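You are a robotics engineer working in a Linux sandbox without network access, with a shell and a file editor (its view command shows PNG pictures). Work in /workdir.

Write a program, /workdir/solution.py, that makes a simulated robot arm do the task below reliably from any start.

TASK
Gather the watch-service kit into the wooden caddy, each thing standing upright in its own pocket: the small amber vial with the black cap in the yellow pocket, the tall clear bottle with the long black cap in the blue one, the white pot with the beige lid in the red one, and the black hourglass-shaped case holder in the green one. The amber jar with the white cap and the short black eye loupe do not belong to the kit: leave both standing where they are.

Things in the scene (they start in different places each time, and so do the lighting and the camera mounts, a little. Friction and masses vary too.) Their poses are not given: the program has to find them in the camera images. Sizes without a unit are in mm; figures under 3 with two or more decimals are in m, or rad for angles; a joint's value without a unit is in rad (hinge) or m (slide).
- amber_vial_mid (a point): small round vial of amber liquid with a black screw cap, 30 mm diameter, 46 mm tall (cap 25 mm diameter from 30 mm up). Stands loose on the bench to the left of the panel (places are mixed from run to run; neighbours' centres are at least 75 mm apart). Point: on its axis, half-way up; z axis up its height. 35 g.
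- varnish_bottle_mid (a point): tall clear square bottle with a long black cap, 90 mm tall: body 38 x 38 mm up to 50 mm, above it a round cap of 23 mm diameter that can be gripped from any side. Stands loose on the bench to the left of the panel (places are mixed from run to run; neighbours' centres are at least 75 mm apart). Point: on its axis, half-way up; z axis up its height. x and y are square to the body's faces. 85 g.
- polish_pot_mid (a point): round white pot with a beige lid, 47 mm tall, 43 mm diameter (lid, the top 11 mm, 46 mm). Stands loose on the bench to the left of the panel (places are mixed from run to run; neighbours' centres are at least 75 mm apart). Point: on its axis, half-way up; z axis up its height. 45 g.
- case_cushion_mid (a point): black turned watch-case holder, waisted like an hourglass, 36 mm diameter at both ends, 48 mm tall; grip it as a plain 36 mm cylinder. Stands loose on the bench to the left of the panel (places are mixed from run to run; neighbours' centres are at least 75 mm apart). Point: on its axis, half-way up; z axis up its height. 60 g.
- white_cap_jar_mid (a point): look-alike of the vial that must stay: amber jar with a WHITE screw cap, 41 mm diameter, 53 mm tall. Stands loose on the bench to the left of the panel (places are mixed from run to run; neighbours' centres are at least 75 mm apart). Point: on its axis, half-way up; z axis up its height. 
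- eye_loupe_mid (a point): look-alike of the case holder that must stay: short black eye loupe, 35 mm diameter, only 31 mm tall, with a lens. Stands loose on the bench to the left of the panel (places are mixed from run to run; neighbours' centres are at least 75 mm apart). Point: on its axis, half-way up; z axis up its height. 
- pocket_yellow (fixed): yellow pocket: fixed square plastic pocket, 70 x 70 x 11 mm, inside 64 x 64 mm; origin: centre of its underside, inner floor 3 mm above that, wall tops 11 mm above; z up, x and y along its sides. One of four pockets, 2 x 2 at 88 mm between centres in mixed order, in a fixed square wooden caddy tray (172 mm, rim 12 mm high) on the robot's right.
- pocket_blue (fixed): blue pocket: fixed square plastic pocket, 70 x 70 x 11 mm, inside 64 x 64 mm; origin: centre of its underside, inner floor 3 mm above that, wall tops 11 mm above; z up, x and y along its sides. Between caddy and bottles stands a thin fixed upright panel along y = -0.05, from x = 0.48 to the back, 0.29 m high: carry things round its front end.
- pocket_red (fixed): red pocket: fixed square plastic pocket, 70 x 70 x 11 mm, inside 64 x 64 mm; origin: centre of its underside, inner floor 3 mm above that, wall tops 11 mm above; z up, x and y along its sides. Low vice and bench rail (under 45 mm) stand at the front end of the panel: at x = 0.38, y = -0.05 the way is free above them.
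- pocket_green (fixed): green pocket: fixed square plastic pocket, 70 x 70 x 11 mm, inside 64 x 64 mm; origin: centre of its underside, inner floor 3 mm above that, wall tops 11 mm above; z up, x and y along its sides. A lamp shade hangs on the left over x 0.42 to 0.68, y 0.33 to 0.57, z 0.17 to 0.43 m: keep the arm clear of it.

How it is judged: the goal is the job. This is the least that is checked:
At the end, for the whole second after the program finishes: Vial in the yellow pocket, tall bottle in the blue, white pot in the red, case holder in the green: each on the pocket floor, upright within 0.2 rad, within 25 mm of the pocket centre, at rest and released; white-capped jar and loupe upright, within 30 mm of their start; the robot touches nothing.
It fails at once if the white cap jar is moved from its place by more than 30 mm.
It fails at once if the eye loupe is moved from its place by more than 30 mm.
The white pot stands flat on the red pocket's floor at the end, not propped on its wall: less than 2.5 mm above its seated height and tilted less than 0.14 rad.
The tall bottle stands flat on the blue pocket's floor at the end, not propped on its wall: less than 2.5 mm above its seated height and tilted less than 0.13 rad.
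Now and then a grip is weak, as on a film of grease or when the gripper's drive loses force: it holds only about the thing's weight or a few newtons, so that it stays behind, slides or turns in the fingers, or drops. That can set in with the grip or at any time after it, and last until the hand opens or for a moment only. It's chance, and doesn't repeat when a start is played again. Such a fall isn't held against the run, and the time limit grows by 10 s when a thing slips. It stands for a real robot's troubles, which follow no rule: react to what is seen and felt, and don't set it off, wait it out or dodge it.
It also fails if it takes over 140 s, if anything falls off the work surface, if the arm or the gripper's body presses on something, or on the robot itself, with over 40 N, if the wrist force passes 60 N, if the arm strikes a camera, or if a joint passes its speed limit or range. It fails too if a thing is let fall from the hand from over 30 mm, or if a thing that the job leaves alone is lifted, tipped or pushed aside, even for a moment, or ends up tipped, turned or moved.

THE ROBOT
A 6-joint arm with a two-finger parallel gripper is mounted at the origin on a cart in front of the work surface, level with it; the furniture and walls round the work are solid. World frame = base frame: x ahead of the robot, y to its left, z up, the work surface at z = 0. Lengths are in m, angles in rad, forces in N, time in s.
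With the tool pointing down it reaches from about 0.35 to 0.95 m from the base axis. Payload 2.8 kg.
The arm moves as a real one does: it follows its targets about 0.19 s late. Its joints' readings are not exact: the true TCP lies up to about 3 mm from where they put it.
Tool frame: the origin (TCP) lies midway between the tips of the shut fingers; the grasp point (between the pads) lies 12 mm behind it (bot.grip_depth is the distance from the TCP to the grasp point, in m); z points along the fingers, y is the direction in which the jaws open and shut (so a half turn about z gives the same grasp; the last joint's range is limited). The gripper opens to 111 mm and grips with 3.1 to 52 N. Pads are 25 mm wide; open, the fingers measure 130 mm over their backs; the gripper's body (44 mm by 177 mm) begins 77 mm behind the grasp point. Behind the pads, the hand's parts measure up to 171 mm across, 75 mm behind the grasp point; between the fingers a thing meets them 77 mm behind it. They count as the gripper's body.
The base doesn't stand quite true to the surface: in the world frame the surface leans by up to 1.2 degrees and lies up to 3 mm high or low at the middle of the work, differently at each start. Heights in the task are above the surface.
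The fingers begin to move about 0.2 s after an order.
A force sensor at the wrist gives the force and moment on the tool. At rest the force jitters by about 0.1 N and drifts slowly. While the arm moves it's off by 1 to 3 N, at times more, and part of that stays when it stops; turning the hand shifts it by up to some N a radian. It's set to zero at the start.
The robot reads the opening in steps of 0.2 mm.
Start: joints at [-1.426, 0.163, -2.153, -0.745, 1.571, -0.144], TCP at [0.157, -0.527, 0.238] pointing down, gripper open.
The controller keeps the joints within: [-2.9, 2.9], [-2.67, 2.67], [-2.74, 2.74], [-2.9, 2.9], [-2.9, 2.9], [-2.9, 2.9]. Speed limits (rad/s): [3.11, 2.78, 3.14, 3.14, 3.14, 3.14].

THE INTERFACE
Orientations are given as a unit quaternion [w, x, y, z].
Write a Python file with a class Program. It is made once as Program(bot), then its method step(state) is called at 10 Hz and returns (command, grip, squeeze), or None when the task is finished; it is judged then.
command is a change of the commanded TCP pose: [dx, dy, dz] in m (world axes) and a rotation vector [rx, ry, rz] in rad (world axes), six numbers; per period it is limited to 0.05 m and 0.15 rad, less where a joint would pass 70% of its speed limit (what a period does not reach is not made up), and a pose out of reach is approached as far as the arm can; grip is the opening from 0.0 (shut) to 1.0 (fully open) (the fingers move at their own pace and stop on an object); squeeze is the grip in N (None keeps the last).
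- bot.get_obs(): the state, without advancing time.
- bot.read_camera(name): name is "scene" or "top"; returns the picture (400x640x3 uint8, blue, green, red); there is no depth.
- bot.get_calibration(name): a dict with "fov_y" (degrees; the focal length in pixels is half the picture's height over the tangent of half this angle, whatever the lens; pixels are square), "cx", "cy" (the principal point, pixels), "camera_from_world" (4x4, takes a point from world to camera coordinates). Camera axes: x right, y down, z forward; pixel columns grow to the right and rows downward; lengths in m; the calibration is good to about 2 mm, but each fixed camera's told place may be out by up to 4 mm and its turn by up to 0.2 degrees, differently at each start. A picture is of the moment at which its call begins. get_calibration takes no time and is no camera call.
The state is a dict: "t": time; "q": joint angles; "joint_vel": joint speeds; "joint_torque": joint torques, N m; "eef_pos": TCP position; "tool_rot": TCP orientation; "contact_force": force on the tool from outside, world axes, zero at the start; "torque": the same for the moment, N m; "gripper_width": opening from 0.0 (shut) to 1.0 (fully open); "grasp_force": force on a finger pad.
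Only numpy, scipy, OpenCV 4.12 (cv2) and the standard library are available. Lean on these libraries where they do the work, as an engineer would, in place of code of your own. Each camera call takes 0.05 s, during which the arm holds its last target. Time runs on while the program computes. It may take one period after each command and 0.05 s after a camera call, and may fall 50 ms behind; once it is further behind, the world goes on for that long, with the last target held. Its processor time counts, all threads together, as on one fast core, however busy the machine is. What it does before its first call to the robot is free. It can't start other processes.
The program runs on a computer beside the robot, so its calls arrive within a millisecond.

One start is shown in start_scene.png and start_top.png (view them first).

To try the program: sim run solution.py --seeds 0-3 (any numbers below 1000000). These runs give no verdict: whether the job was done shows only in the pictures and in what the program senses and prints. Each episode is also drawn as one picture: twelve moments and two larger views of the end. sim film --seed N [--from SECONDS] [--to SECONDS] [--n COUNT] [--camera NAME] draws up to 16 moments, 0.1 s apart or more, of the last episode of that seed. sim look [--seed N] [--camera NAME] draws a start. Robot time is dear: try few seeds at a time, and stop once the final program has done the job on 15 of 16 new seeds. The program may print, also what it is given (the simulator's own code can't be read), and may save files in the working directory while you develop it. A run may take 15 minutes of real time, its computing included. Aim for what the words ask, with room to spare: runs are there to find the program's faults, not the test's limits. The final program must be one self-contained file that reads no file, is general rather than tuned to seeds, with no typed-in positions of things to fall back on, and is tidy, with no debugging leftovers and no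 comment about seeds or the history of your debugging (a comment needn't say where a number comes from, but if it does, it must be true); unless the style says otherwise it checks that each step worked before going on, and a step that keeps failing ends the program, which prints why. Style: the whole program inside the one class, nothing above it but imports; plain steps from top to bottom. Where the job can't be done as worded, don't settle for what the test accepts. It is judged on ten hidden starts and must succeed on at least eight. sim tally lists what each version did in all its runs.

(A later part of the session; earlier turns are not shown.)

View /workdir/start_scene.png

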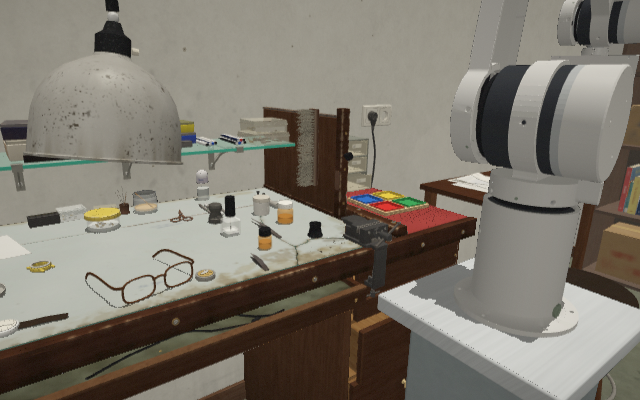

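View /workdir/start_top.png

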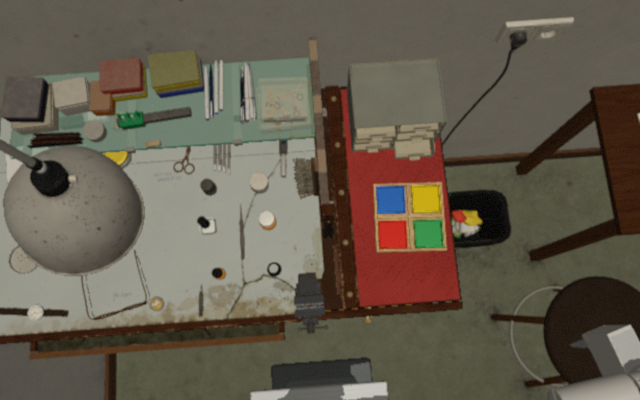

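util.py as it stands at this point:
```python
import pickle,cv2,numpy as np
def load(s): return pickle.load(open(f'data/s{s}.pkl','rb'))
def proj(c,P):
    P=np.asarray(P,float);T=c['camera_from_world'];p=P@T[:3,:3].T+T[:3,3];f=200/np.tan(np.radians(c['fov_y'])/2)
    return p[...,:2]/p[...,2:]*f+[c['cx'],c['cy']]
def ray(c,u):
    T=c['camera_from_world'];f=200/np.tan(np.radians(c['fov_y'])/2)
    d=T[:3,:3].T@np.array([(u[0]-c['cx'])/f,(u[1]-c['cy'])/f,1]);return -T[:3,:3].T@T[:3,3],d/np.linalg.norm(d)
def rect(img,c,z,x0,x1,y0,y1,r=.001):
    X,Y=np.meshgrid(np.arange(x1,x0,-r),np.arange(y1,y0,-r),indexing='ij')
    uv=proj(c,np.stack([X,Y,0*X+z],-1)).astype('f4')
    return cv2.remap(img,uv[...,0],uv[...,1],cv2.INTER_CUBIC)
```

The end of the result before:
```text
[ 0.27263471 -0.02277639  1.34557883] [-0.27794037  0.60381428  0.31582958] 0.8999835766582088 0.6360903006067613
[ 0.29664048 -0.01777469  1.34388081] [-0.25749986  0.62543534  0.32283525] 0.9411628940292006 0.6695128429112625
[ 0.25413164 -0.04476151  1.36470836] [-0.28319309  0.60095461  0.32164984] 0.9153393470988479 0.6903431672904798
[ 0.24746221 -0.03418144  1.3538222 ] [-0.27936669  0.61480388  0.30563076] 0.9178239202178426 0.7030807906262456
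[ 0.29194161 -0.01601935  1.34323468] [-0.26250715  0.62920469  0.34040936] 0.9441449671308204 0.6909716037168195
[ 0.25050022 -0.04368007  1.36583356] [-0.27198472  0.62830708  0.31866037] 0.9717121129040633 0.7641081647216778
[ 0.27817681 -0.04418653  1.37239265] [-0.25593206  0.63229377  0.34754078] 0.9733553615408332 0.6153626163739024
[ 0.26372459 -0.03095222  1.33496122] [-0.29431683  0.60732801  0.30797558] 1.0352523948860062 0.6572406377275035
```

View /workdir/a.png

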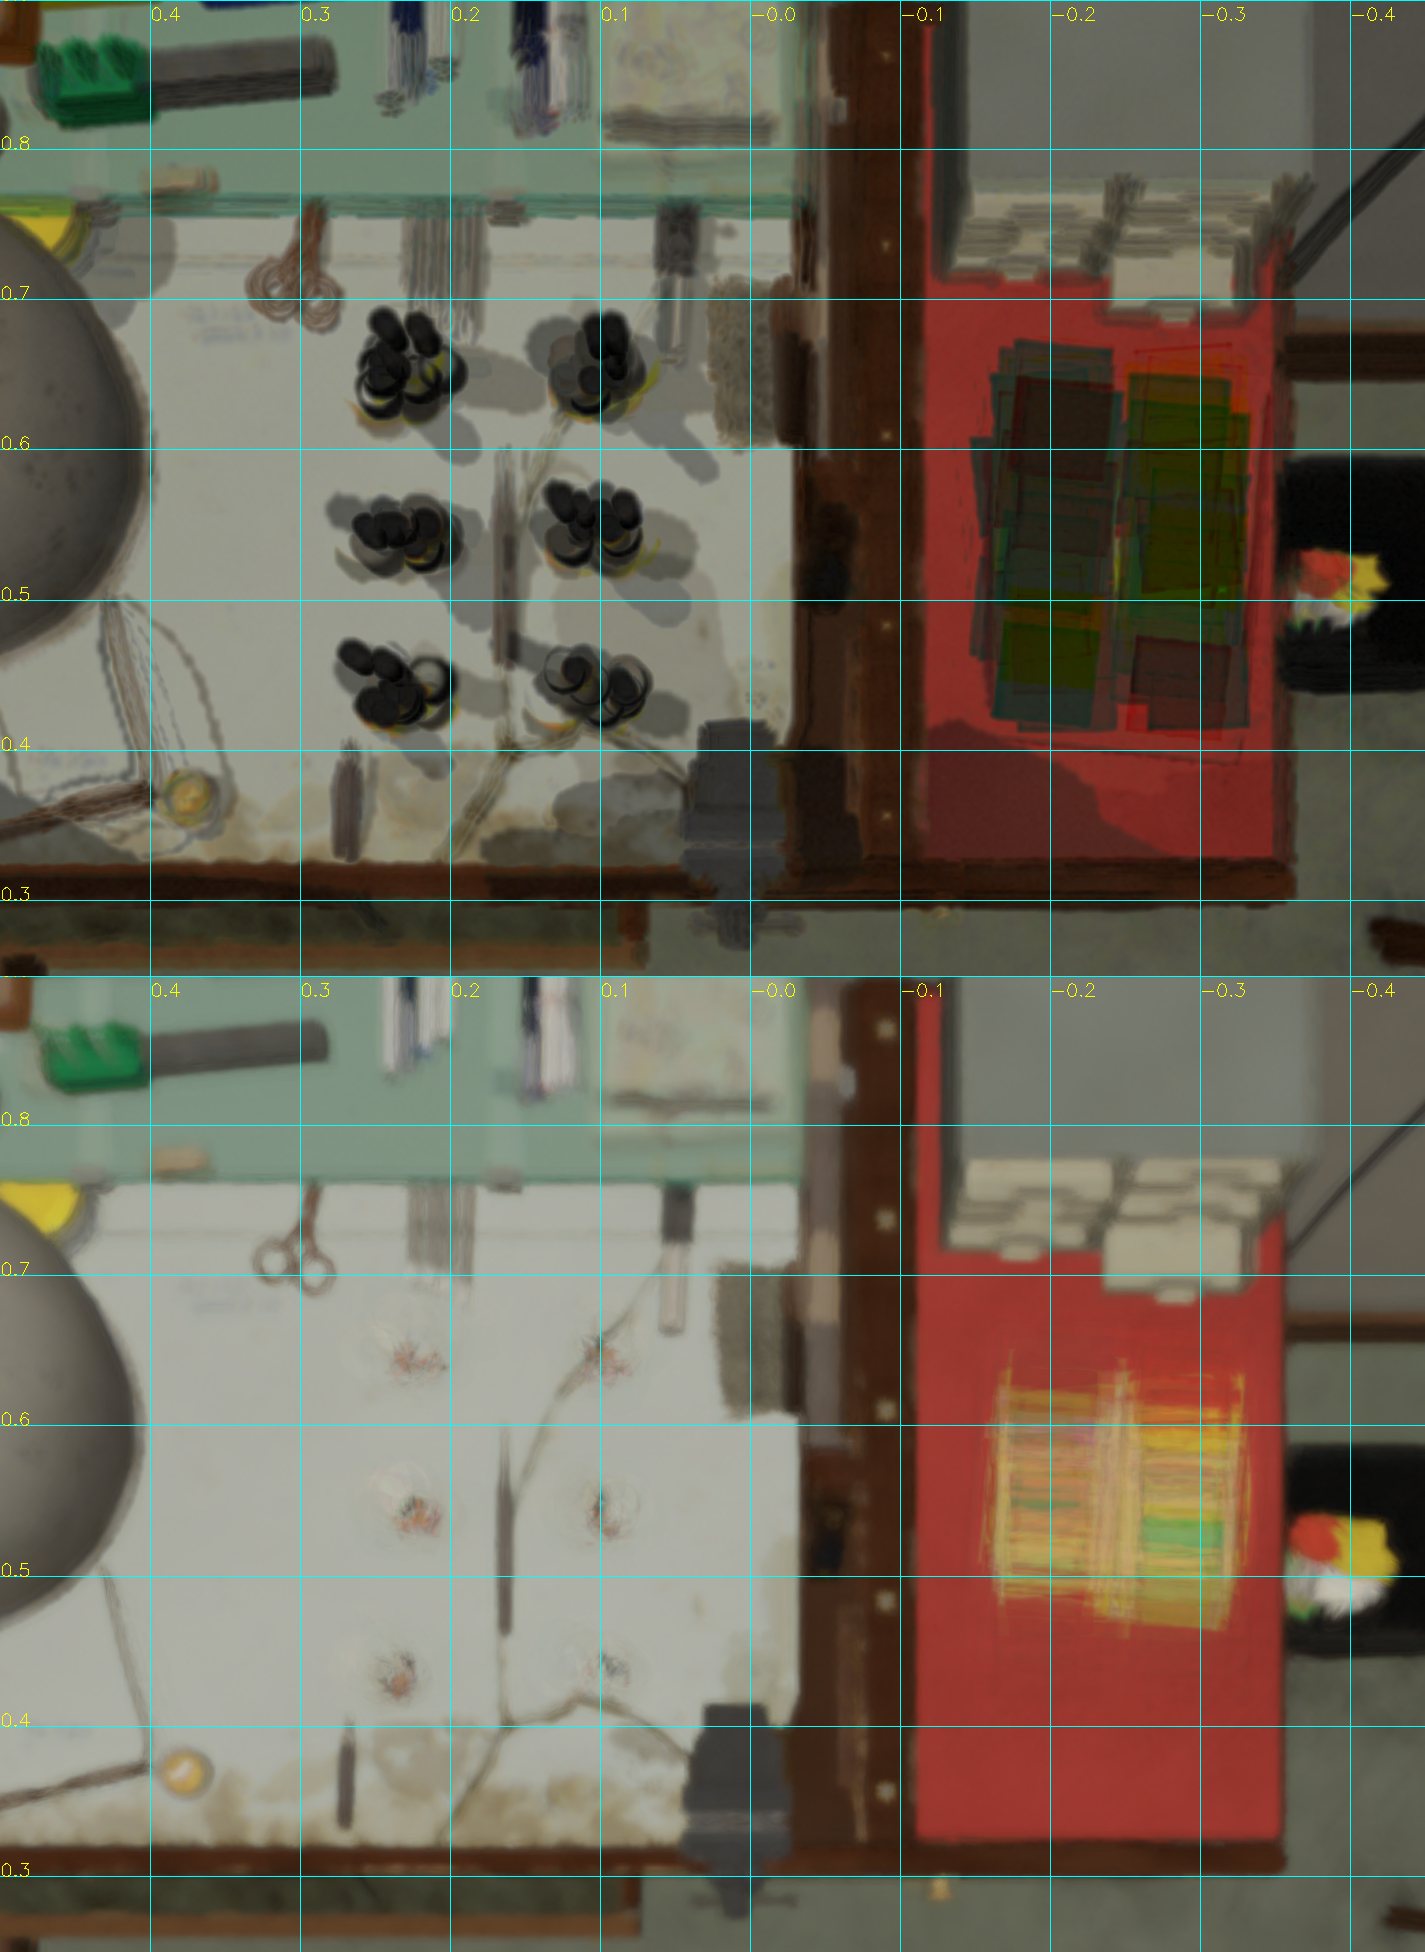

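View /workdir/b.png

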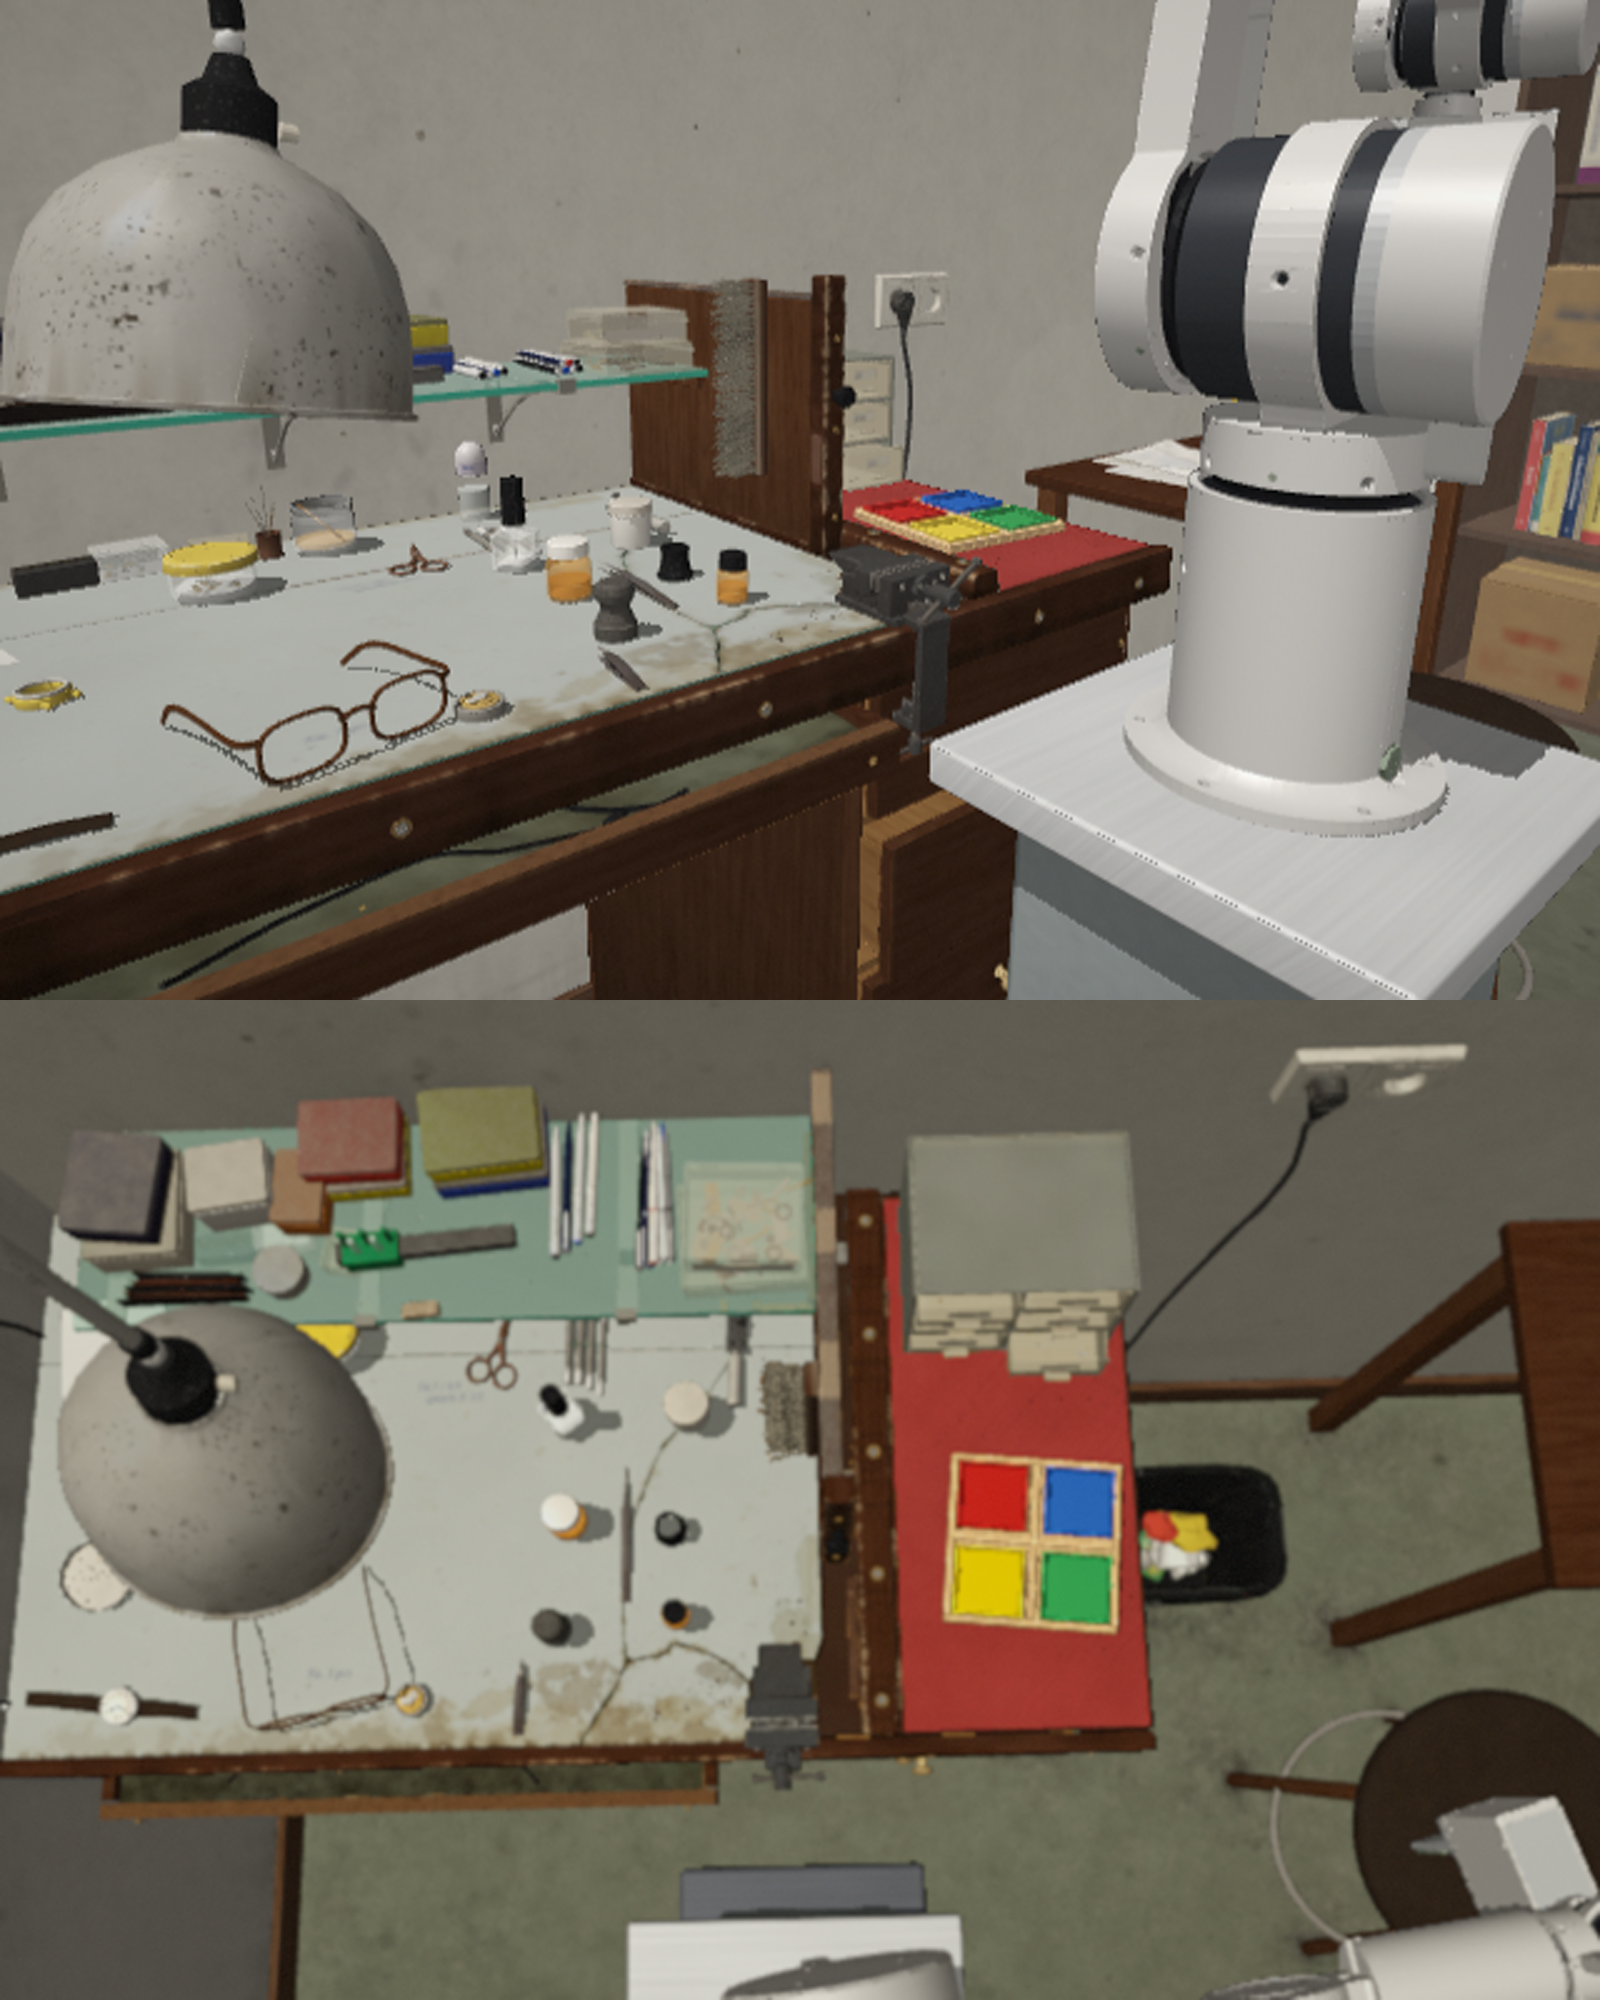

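```bash
cd /workdir; cat >> util.py <<'E'
def tri(d,ut,us):
    A=np.zeros((3,3));b=np.zeros(3);R=[ray(d['top'][1],ut),ray(d['scene'][1],us)]
    for o,v in R: M=np.eye(3)-np.outer(v,v);A+=M;b+=M@o
    p=np.linalg.solve(A,b);return p.round(3),round(np.linalg.norm(np.cross(p-R[0][0],R[0][1])),4)
E
python3 - <<'E'
from util import *
d=load(2)
f=lambda x,y:((x+.5)/2.5-.5,(y%1000+.5)/2.5-.5)
for n,t,s in [('shelf corner',(812,1312),(707,372)),('shelf clip',(626,1316),(566,385)),('brush top front',(765,1400),(730,282)),('brush top back',(765,1364),(712,283)),('brush bot front',(768,1455),(735,476)),('brush back',(812,1455),(765,474)),('knob',(836,1540),(845,397)),('post top',(835,1500),(830,277)),('cab top right',(1138,1290),(893,357)),('drawer',(1105,1372),(900,455)),('vice',(757,1647),(836,553)),('mat corner',(1148,1726),(1152,545)),('rail end',(882,1725),(990,578))]:
    print(n,tri(d,f(*t),f(*s)))
E
cat > probe.py <<'E'
import numpy as np, pickle
from scipy.spatial.transform import Rotation as R
class Program:
    def __init__(s,bot):
        s.bot=bot;s.g=s.run();s.log=[];s.shots=[];s.grip=1
    def step(s,st):
        s.st=st;c=next(s.g,None);s.log.append((st,s.p.copy(),s.grip))
        if c is None: pickle.dump((s.log,s.shots),open('data/probe.pkl','wb'))
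        return c
    def mv(s,p,yaw,T,grip=None):
        if grip is not None:s.grip=grip
        Rt=R.from_euler('xz',[np.pi,yaw]);dp=np.array(p)-s.p;dr=(Rt*s.R.inv()).as_rotvec()
        u=np.linspace(0,1,int(T*10)+1);u=np.diff(u*u*(3-2*u))
        for k in list(u)+[0]*8:
            s.p=s.p+dp*k; yield np.r_[dp*k,dr*k],s.grip,20
        s.R=Rt
        d={n:([s.bot.read_camera(n)],s.bot.get_calibration(n)) for n in("scene","top")};d['st']=s.st;s.shots.append(d)
    def run(s):
        s.p=s.st['eef_pos'].copy();s.R=R.from_quat(s.st['tool_rot'],scalar_first=True)
        yield from s.mv([.45,-.25,.08],0,2.5,0)
        yield from s.mv([.38,-.2,.12],0,1,.6)
        yield from s.mv([.38,-.05,.12],0,1)
        yield from s.mv([.38,.165,.12],0,1.5)
        yield from s.mv([.38,.165,.05],0,1,0)
        yield from s.mv([.38,.165,.12],0,1,0)
        yield from s.mv([.52,.14,.12],1.57,2,1)
E
sim run probe.py --seeds 2; python3 - <<'E'
from util import *
log,sh=pickle.load(open('data/probe.pkl','rb'))
cv2.imwrite('a.png',cv2.resize(np.vstack([np.hstack([sh[i]['scene'][0][0],sh[i]['top'][0][0]]) for i in(0,2,4,6)]),None,fx=1.25,fy=1.25,interpolation=cv2.INTER_CUBIC))
np.set_printoptions(precision=3,suppress=True,linewidth=200)
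for st,p,g in log[::2]: print('%.1f'%st['t'],p,((st['eef_pos']-p)*1000).round(1),st['q'].round(2),st['contact_force'].round(2),g,'%.3f %.1f'%(st['gripper_width'],st['grasp_force']))
E
```

View /workdir/a.png

```text
shelf corner (array([ 0.705, -0.034,  0.162]), np.float64(0.0017))
shelf clip (array([0.706, 0.138, 0.165]), np.float64(0.0015))
brush top front (array([0.59 , 0.007, 0.267]), np.float64(0.0001))
brush top back (array([0.622, 0.007, 0.265]), np.float64(0.0002))
brush bot front (array([0.592, 0.011, 0.069]), np.float64(0.0042))
brush back (array([ 0.593, -0.03 ,  0.064]), np.float64(0.0026))
knob (array([ 0.488, -0.052,  0.158]), np.float64(0.0039))
post top (array([ 0.501, -0.049,  0.273]), np.float64(0.0003))
cab top right (array([ 0.721, -0.338,  0.152]), np.float64(0.0009))
drawer (array([ 0.686, -0.325,  0.026]), np.float64(0.0035))
vice (array([0.409, 0.027, 0.033]), np.float64(0.0042))
mat corner (array([ 0.327, -0.355, -0.018]), np.float64(0.0016))
rail end (array([ 0.331, -0.093,  0.002]), np.float64(0.0054))
seed 2: ran (17.6 s)
  peaks (forces smoothed over 0.04 s; joint_speed as a share of its limit): {'wrist_N': 0.78, 'joint_speed': 0.39}
seed 2 drawn, picture: /workdir/pics/film_25_2.png
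1 run
0.0 [ 0.158 -0.525  0.237] [-1.4 -1.3  0.7] [-1.43  0.16 -2.15 -0.74  1.57 -0.14] [0. 0. 0.] 0 1.000 0.0
0.2 [ 0.168 -0.516  0.232] [-11.7 -11.    6.3] [-1.43  0.16 -2.15 -0.74  1.57 -0.14] [-0.22 -0.02 -0.23] 0 1.000 0.0
0.4 [ 0.187 -0.498  0.221] [-24.4 -22.8  12.2] [-1.41  0.16 -2.17 -0.76  1.57 -0.16] [-1.03 -0.22 -0.9 ] 0 0.827 0.0
0.6 [ 0.213 -0.474  0.208] [-33.  -31.3  16.6] [-1.38  0.16 -2.21 -0.8   1.57 -0.2 ] [-1.17  0.17 -0.1 ] 0 0.605 0.0
0.8 [ 0.243 -0.445  0.191] [-39.9 -38.6  22.7] [-1.32  0.16 -2.26 -0.85  1.57 -0.25] [-0.7  -0.37  2.2 ] 0 0.382 0.0
1.0 [ 0.277 -0.413  0.173] [-44.6 -44.5  29.9] [-1.26  0.17 -2.31 -0.91  1.57 -0.3 ] [0.   0.64 1.87] 0 0.161 0.0
1.2 [ 0.312 -0.38   0.154] [-47.1 -47.1  31.2] [-1.17  0.19 -2.36 -0.99  1.57 -0.36] [-1.72 -0.7  -0.24] 0 0.006 0.0
1.4 [ 0.347 -0.347  0.136] [-47.1 -47.4  31.2] [-1.08  0.23 -2.4  -1.07  1.57 -0.42] [ 1.52 -2.21 -2.46] 0 0.004 0.0
1.6 [ 0.379 -0.317  0.118] [-44.6 -45.2  29.9] [-0.99  0.29 -2.42 -1.15  1.57 -0.48] [ 0.44  1.61 -0.75] 0 0.004 0.0
1.8 [ 0.407 -0.29   0.103] [-39.6 -40.3  27.1] [-0.89  0.35 -2.43 -1.22  1.57 -0.53] [-0.37  0.29 -0.54] 0 0.004 0.0
2.0 [ 0.43  -0.269  0.091] [-34.2 -31.   21.3] [-0.81  0.41 -2.43 -1.28  1.57 -0.58] [-1.95  1.56 -0.54] 0 0.004 0.0
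2.2 [ 0.445 -0.255  0.083] [-26.3 -19.7  14.4] [-0.74  0.47 -2.42 -1.32  1.57 -0.61] [-0.32  1.61 -1.11] 0 0.004 0.0
2.4 [ 0.45 -0.25  0.08] [-12.3  -9.6   7.4] [-0.69  0.51 -2.4  -1.34  1.57 -0.64] [-1.08  0.56  0.29] 0 0.004 0.0
2.6 [ 0.45 -0.25  0.08] [-2.8 -1.9  1.5] [-0.67  0.53 -2.39 -1.35  1.57 -0.66] [0.25 0.06 0.17] 0 0.004 0.0
2.8 [ 0.45 -0.25  0.08] [-0.5 -0.9  1.2] [-0.66  0.54 -2.39 -1.35  1.57 -0.66] [-0.15  0.05 -0.04] 0 0.004 0.0
3.0 [ 0.45 -0.25  0.08] [-0.  -0.7  1. ] [-0.66  0.54 -2.38 -1.35  1.57 -0.66] [ 0.16 -0.14  0.22] 0 0.004 0.0
3.2 [ 0.45 -0.25  0.08] [-0.  -0.5  0.7] [-0.66  0.54 -2.38 -1.35  1.57 -0.66] [-0.01 -0.18  0.13] 0 0.004 0.0
3.5 [ 0.443 -0.245  0.084] [ 7.3 -5.7 -3.5] [-0.66  0.54 -2.38 -1.35  1.57 -0.66] [ 0.16 -0.2   0.14] 0.6 0.004 0.0
3.7 [ 0.425 -0.232  0.094] [ 22.3 -16.1 -13.3] [-0.66  0.54 -2.39 -1.36  1.57 -0.66] [ 0.61 -1.3   0.2 ] 0.6 0.072 0.0
3.9 [ 0.405 -0.218  0.106] [ 28.  -19.3 -16.1] [-0.66  0.49 -2.44 -1.36  1.57 -0.66] [-0.24  0.51  0.67] 0.6 0.289 0.0
4.1 [ 0.387 -0.205  0.116] [ 26.9 -17.3 -12.9] [-0.66  0.42 -2.51 -1.36  1.57 -0.67] [ 0.28 -0.69 -0.19] 0.6 0.510 0.0
4.3 [ 0.38 -0.2   0.12] [17.2 -9.2 -5. ] [-0.66  0.36 -2.57 -1.36  1.57 -0.67] [ 0.74  0.43 -0.16] 0.6 0.598 0.0
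4.5 [ 0.38 -0.2   0.12] [ 5.4 -1.9  1.5] [-0.67  0.31 -2.6  -1.36  1.57 -0.67] [-1.06  1.24  1.08] 0.6 0.600 0.0
4.7 [ 0.38 -0.2   0.12] [ 1.1 -0.6  0.8] [-0.67  0.31 -2.61 -1.35  1.57 -0.67] [ 0.03 -0.44  0.55] 0.6 0.600 0.0
4.9 [ 0.38 -0.2   0.12] [ 0.1 -0.4  0.2] [-0.67  0.31 -2.61 -1.35  1.57 -0.67] [ 0.23 -0.05 -0.07] 0.6 0.600 0.0
5.1 [ 0.38 -0.2   0.12] [ 0.  -0.4  0.3] [-0.67  0.31 -2.61 -1.35  1.57 -0.67] [ 0.68 -0.28 -0.36] 0.6 0.600 0.0
5.4 [ 0.38  -0.184  0.12 ] [ -0.  -16.    0.7] [-0.67  0.31 -2.61 -1.35  1.57 -0.67] [0.13 0.15 0.18] 0.6 0.600 0.0
5.6 [ 0.38  -0.147  0.12 ] [ -2.9 -45.7  -1.2] [-0.66  0.3  -2.62 -1.35  1.57 -0.65] [-0.44  0.58  0.45] 0.6 0.600 0.0
5.8 [ 0.38  -0.103  0.12 ] [ -1.3 -59.6  -0.4] [-0.6   0.29 -2.66 -1.37  1.57 -0.59] [ 0.72 -0.28 -0.51] 0.6 0.600 0.0
6.0 [ 0.38  -0.066  0.12 ] [ -0.8 -55.1  -0.3] [-0.51  0.27 -2.7  -1.4   1.57 -0.51] [-0.37 -0.82 -0.44] 0.6 0.600 0.0
6.2 [ 0.38 -0.05  0.12] [ -0.8 -30.8  -0.2] [-0.42  0.26 -2.73 -1.42  1.57 -0.41] [ 0.7   1.11 -0.71] 0.6 0.600 0.0
6.4 [ 0.38 -0.05  0.12] [-0.6 -6.5  0.2] [-0.36  0.26 -2.74 -1.43  1.57 -0.36] [-0.69 -0.03 -0.44] 0.6 0.600 0.0
6.6 [ 0.38 -0.05  0.12] [ 0.1 -1.3  0.5] [-0.34  0.26 -2.74 -1.43  1.57 -0.34] [-0.52 -0.62 -0.27] 0.6 0.600 0.0
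6.8 [ 0.38 -0.05  0.12] [ 0.3 -0.8  0.7] [-0.34  0.26 -2.74 -1.43  1.57 -0.34] [ 0.23 -0.05 -0.27] 0.6 0.600 0.0
7.0 [ 0.38 -0.05  0.12] [ 0.4 -0.5  0.8] [-0.34  0.26 -2.74 -1.43  1.57 -0.34] [ 0.08 -0.   -0.11] 0.6 0.600 0.0
7.3 [ 0.38 -0.04  0.12] [  0.4 -10.7   0.8] [-0.34  0.26 -2.74 -1.43  1.57 -0.34] [ 0.03 -0.25  0.15] 0.6 0.600 0.0
7.5 [ 0.38  -0.012  0.12 ] [  0.8 -32.1   0.7] [-0.32  0.26 -2.74 -1.43  1.57 -0.32] [ 0.32 -0.46 -0.28] 0.6 0.600 0.0
7.7 [0.38  0.026 0.12 ] [  3.4 -49.1   2.5] [-0.27  0.26 -2.74 -1.43  1.57 -0.27] [ 0.08  0.1  -0.5 ] 0.6 0.600 0.0
7.9 [0.38  0.068 0.12 ] [  4.4 -57.9   3.3] [-0.18  0.25 -2.74 -1.43  1.57 -0.18] [-2.09 -1.97  0.32] 0.6 0.600 0.0
8.1 [0.38  0.109 0.12 ] [  0.4 -57.8   2.2] [-0.07  0.25 -2.74 -1.43  1.57 -0.07] [ 1.26 -0.51  2.51] 0.6 0.600 0.0
8.3 [0.38  0.143 0.12 ] [  1.4 -49.8   4.6] [ 0.04  0.25 -2.72 -1.41  1.57  0.03] [-0.46  0.81  0.33] 0.6 0.600 0.0
8.5 [0.38  0.162 0.12 ] [  1.1 -33.2   4.6] [ 0.13  0.26 -2.69 -1.39  1.57  0.13] [ 0.55 -1.34 -0.52] 0.6 0.600 0.0
8.7 [0.38  0.165 0.12 ] [  0.9 -10.7   4.1] [ 0.19  0.27 -2.67 -1.38  1.57  0.19] [ 0.47  0.08 -0.31] 0.6 0.600 0.0
8.9 [0.38  0.165 0.12 ] [ 1.8 -1.8  2.3] [ 0.21  0.28 -2.65 -1.37  1.57  0.21] [0.34 0.34 0.  ] 0.6 0.600 0.0
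9.1 [0.38  0.165 0.12 ] [ 2.4 -0.9  1.8] [ 0.21  0.29 -2.65 -1.36  1.57  0.21] [ 0.11 -0.07 -0.06] 0.6 0.600 0.0
9.3 [0.38  0.165 0.12 ] [ 2.5 -0.8  1.6] [ 0.21  0.29 -2.65 -1.36  1.57  0.21] [ 0.14 -0.26 -0.2 ] 0.6 0.600 0.0
9.5 [0.38  0.165 0.118] [ 2.5 -0.7  3.5] [ 0.21  0.29 -2.65 -1.36  1.57  0.21] [ 0.18 -0.09 -0.15] 0 0.600 0.0
9.8 [0.38  0.165 0.105] [ 1.8 -0.8 14.9] [ 0.21  0.29 -2.65 -1.36  1.57  0.21] [ 0.14 -0.7  -0.21] 0 0.600 0.0
10.0 [0.38  0.165 0.085] [ 6.3  0.2 28.4] [ 0.21  0.34 -2.65 -1.42  1.57  0.21] [-0.39  0.33  1.65] 0 0.426 0.0
10.2 [0.38  0.165 0.065] [ 6.3  0.2 30.1] [ 0.21  0.43 -2.66 -1.52  1.57  0.21] [-0.75 -1.17  0.28] 0 0.205 0.0
10.4 [0.38  0.165 0.052] [ 5.7  0.1 22.2] [ 0.21  0.53 -2.66 -1.62  1.57  0.21] [-0.78 -0.04 -0.25] 0 0.014 0.0
10.6 [0.38  0.165 0.05 ] [ 4.7 -0.2  6.9] [ 0.21  0.62 -2.66 -1.71  1.57  0.21] [-0.03  0.13 -0.23] 0 0.004 0.0
10.8 [0.38  0.165 0.05 ] [ 3.2 -0.5  1.2] [ 0.21  0.65 -2.67 -1.74  1.57  0.21] [-0.04 -0.12  0.16] 0 0.004 0.0
11.0 [0.38  0.165 0.05 ] [ 3.3 -0.4  2.2] [ 0.21  0.65 -2.67 -1.75  1.57  0.21] [ 0.2  -0.16 -0.11] 0 0.004 0.0
11.2 [0.38  0.165 0.05 ] [ 3.1 -0.5  2.3] [ 0.21  0.65 -2.67 -1.75  1.57  0.21] [0.22 0.02 0.24] 0 0.004 0.0
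11.4 [0.38  0.165 0.052] [ 2.7 -0.6 -0.3] [ 0.21  0.65 -2.67 -1.75  1.57  0.21] [ 0.18 -0.4   0.17] 0 0.004 0.0
11.7 [0.38  0.165 0.065] [  2.4  -0.7 -13.7] [ 0.21  0.65 -2.67 -1.75  1.57  0.21] [-0.13 -0.13 -0.5 ] 0 0.004 0.0
11.9 [0.38  0.165 0.085] [  1.4  -0.9 -26.1] [ 0.21  0.61 -2.67 -1.7   1.57  0.21] [-0.38 -0.28  0.58] 0 0.004 0.0
12.1 [0.38  0.165 0.105] [  1.8  -0.8 -27.1] [ 0.21  0.51 -2.67 -1.61  1.57  0.21] [ 0.01  0.49 -0.72] 0 0.004 0.0
12.3 [0.38  0.165 0.118] [ -1.4  -1.5 -21.3] [ 0.21  0.41 -2.67 -1.5   1.57  0.21] [-0.03 -0.4   0.07] 0 0.004 0.0
12.5 [0.38  0.165 0.12 ] [-1.1 -1.4 -6.7] [ 0.21  0.32 -2.66 -1.41  1.57  0.21] [ 0.39 -1.4  -0.19] 0 0.004 0.0
12.7 [0.38  0.165 0.12 ] [ 0.7 -1.   0.1] [ 0.21  0.29 -2.65 -1.37  1.57  0.21] [ 0.08 -0.7   0.74] 0 0.004 0.0
12.9 [0.38  0.165 0.12 ] [ 1.3 -0.9  0.1] [ 0.21  0.29 -2.65 -1.37  1.57  0.21] [-0.28  0.04 -0.03] 0 0.004 0.0
13.1 [0.38  0.165 0.12 ] [ 2.  -0.7  0.8] [ 0.21  0.29 -2.65 -1.36  1.57  0.21] [0.16 0.12 0.07] 0 0.004 0.0
13.3 [0.381 0.165 0.12 ] [ 1.4 -0.5  1.4] [ 0.21  0.29 -2.65 -1.36  1.57  0.21] [-0.39 -0.01  0.15] 1 0.004 0.0
13.6 [0.389 0.163 0.12 ] [-5.5  1.   1.7] [ 0.21  0.29 -2.65 -1.36  1.57  0.21] [-0.74 -0.81 -0.22] 1 0.004 0.0
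13.8 [0.402 0.161 0.12 ] [-13.7   4.5   3.6] [ 0.21  0.29 -2.63 -1.35  1.57  0.14] [-0.45 -0.76  0.03] 1 0.179 0.0
14.0 [0.419 0.158 0.12 ] [-20.    7.3   5.5] [ 0.21  0.29 -2.61 -1.34  1.57  0.01] [-1.2  -0.85  0.19] 1 0.398 0.0
14.2 [0.44  0.154 0.12 ] [-24.3   8.2   5.4] [ 0.19  0.31 -2.57 -1.32  1.57 -0.18] [-0.78 -0.65  0.42] 1 0.621 0.0
14.4 [0.46  0.151 0.12 ] [-26.1   8.7   5.6] [ 0.18  0.33 -2.52 -1.29  1.57 -0.41] [ 0.54 -1.34 -1.6 ] 1 0.842 0.0
14.6 [0.481 0.147 0.12 ] [-25.7   8.8   5.6] [ 0.16  0.35 -2.47 -1.26  1.57 -0.65] [-1.16  0.69  1.03] 1 0.994 0.0
14.8 [0.498 0.144 0.12 ] [-22.9   8.4   5.8] [ 0.15  0.37 -2.42 -1.23  1.57 -0.9 ] [-1.17 -0.11  0.38] 1 1.000 0.0
15.0 [0.511 0.142 0.12 ] [-17.7   7.6   5.9] [ 0.14  0.39 -2.37 -1.2   1.57 -1.11] [-1.35 -0.53  0.23] 1 1.000 0.0
15.2 [0.519 0.14  0.12 ] [-10.2   6.3   5.9] [ 0.13  0.41 -2.33 -1.18  1.57 -1.29] [ 0.81  1.83 -0.5 ] 1 1.000 0.0
15.4 [0.52 0.14 0.12] [-1.4  4.8  5.9] [ 0.12  0.42 -2.31 -1.17  1.57 -1.41] [-0.2  -0.16  0.71] 1 1.000 0.0
15.6 [0.52 0.14 0.12] [2.1 2.9 4.7] [ 0.12  0.43 -2.3  -1.16  1.57 -1.45] [-0.83 -0.22  0.39] 1 1.000 0.0
15.8 [0.52 0.14 0.12] [2.3 0.5 2.3] [ 0.12  0.43 -2.29 -1.16  1.57 -1.45] [-0.16  0.48  0.49] 1 1.000 0.0
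16.0 [0.52 0.14 0.12] [ 2.5 -0.3  1.8] [ 0.11  0.43 -2.29 -1.16  1.57 -1.46] [-0.5   0.21  0.03] 1 1.000 0.0
16.2 [0.52 0.14 0.12] [ 2.5 -0.5  1.6] [ 0.11  0.44 -2.29 -1.16  1.57 -1.46] [-0.45  0.38  0.36] 1 1.000 0.0
```

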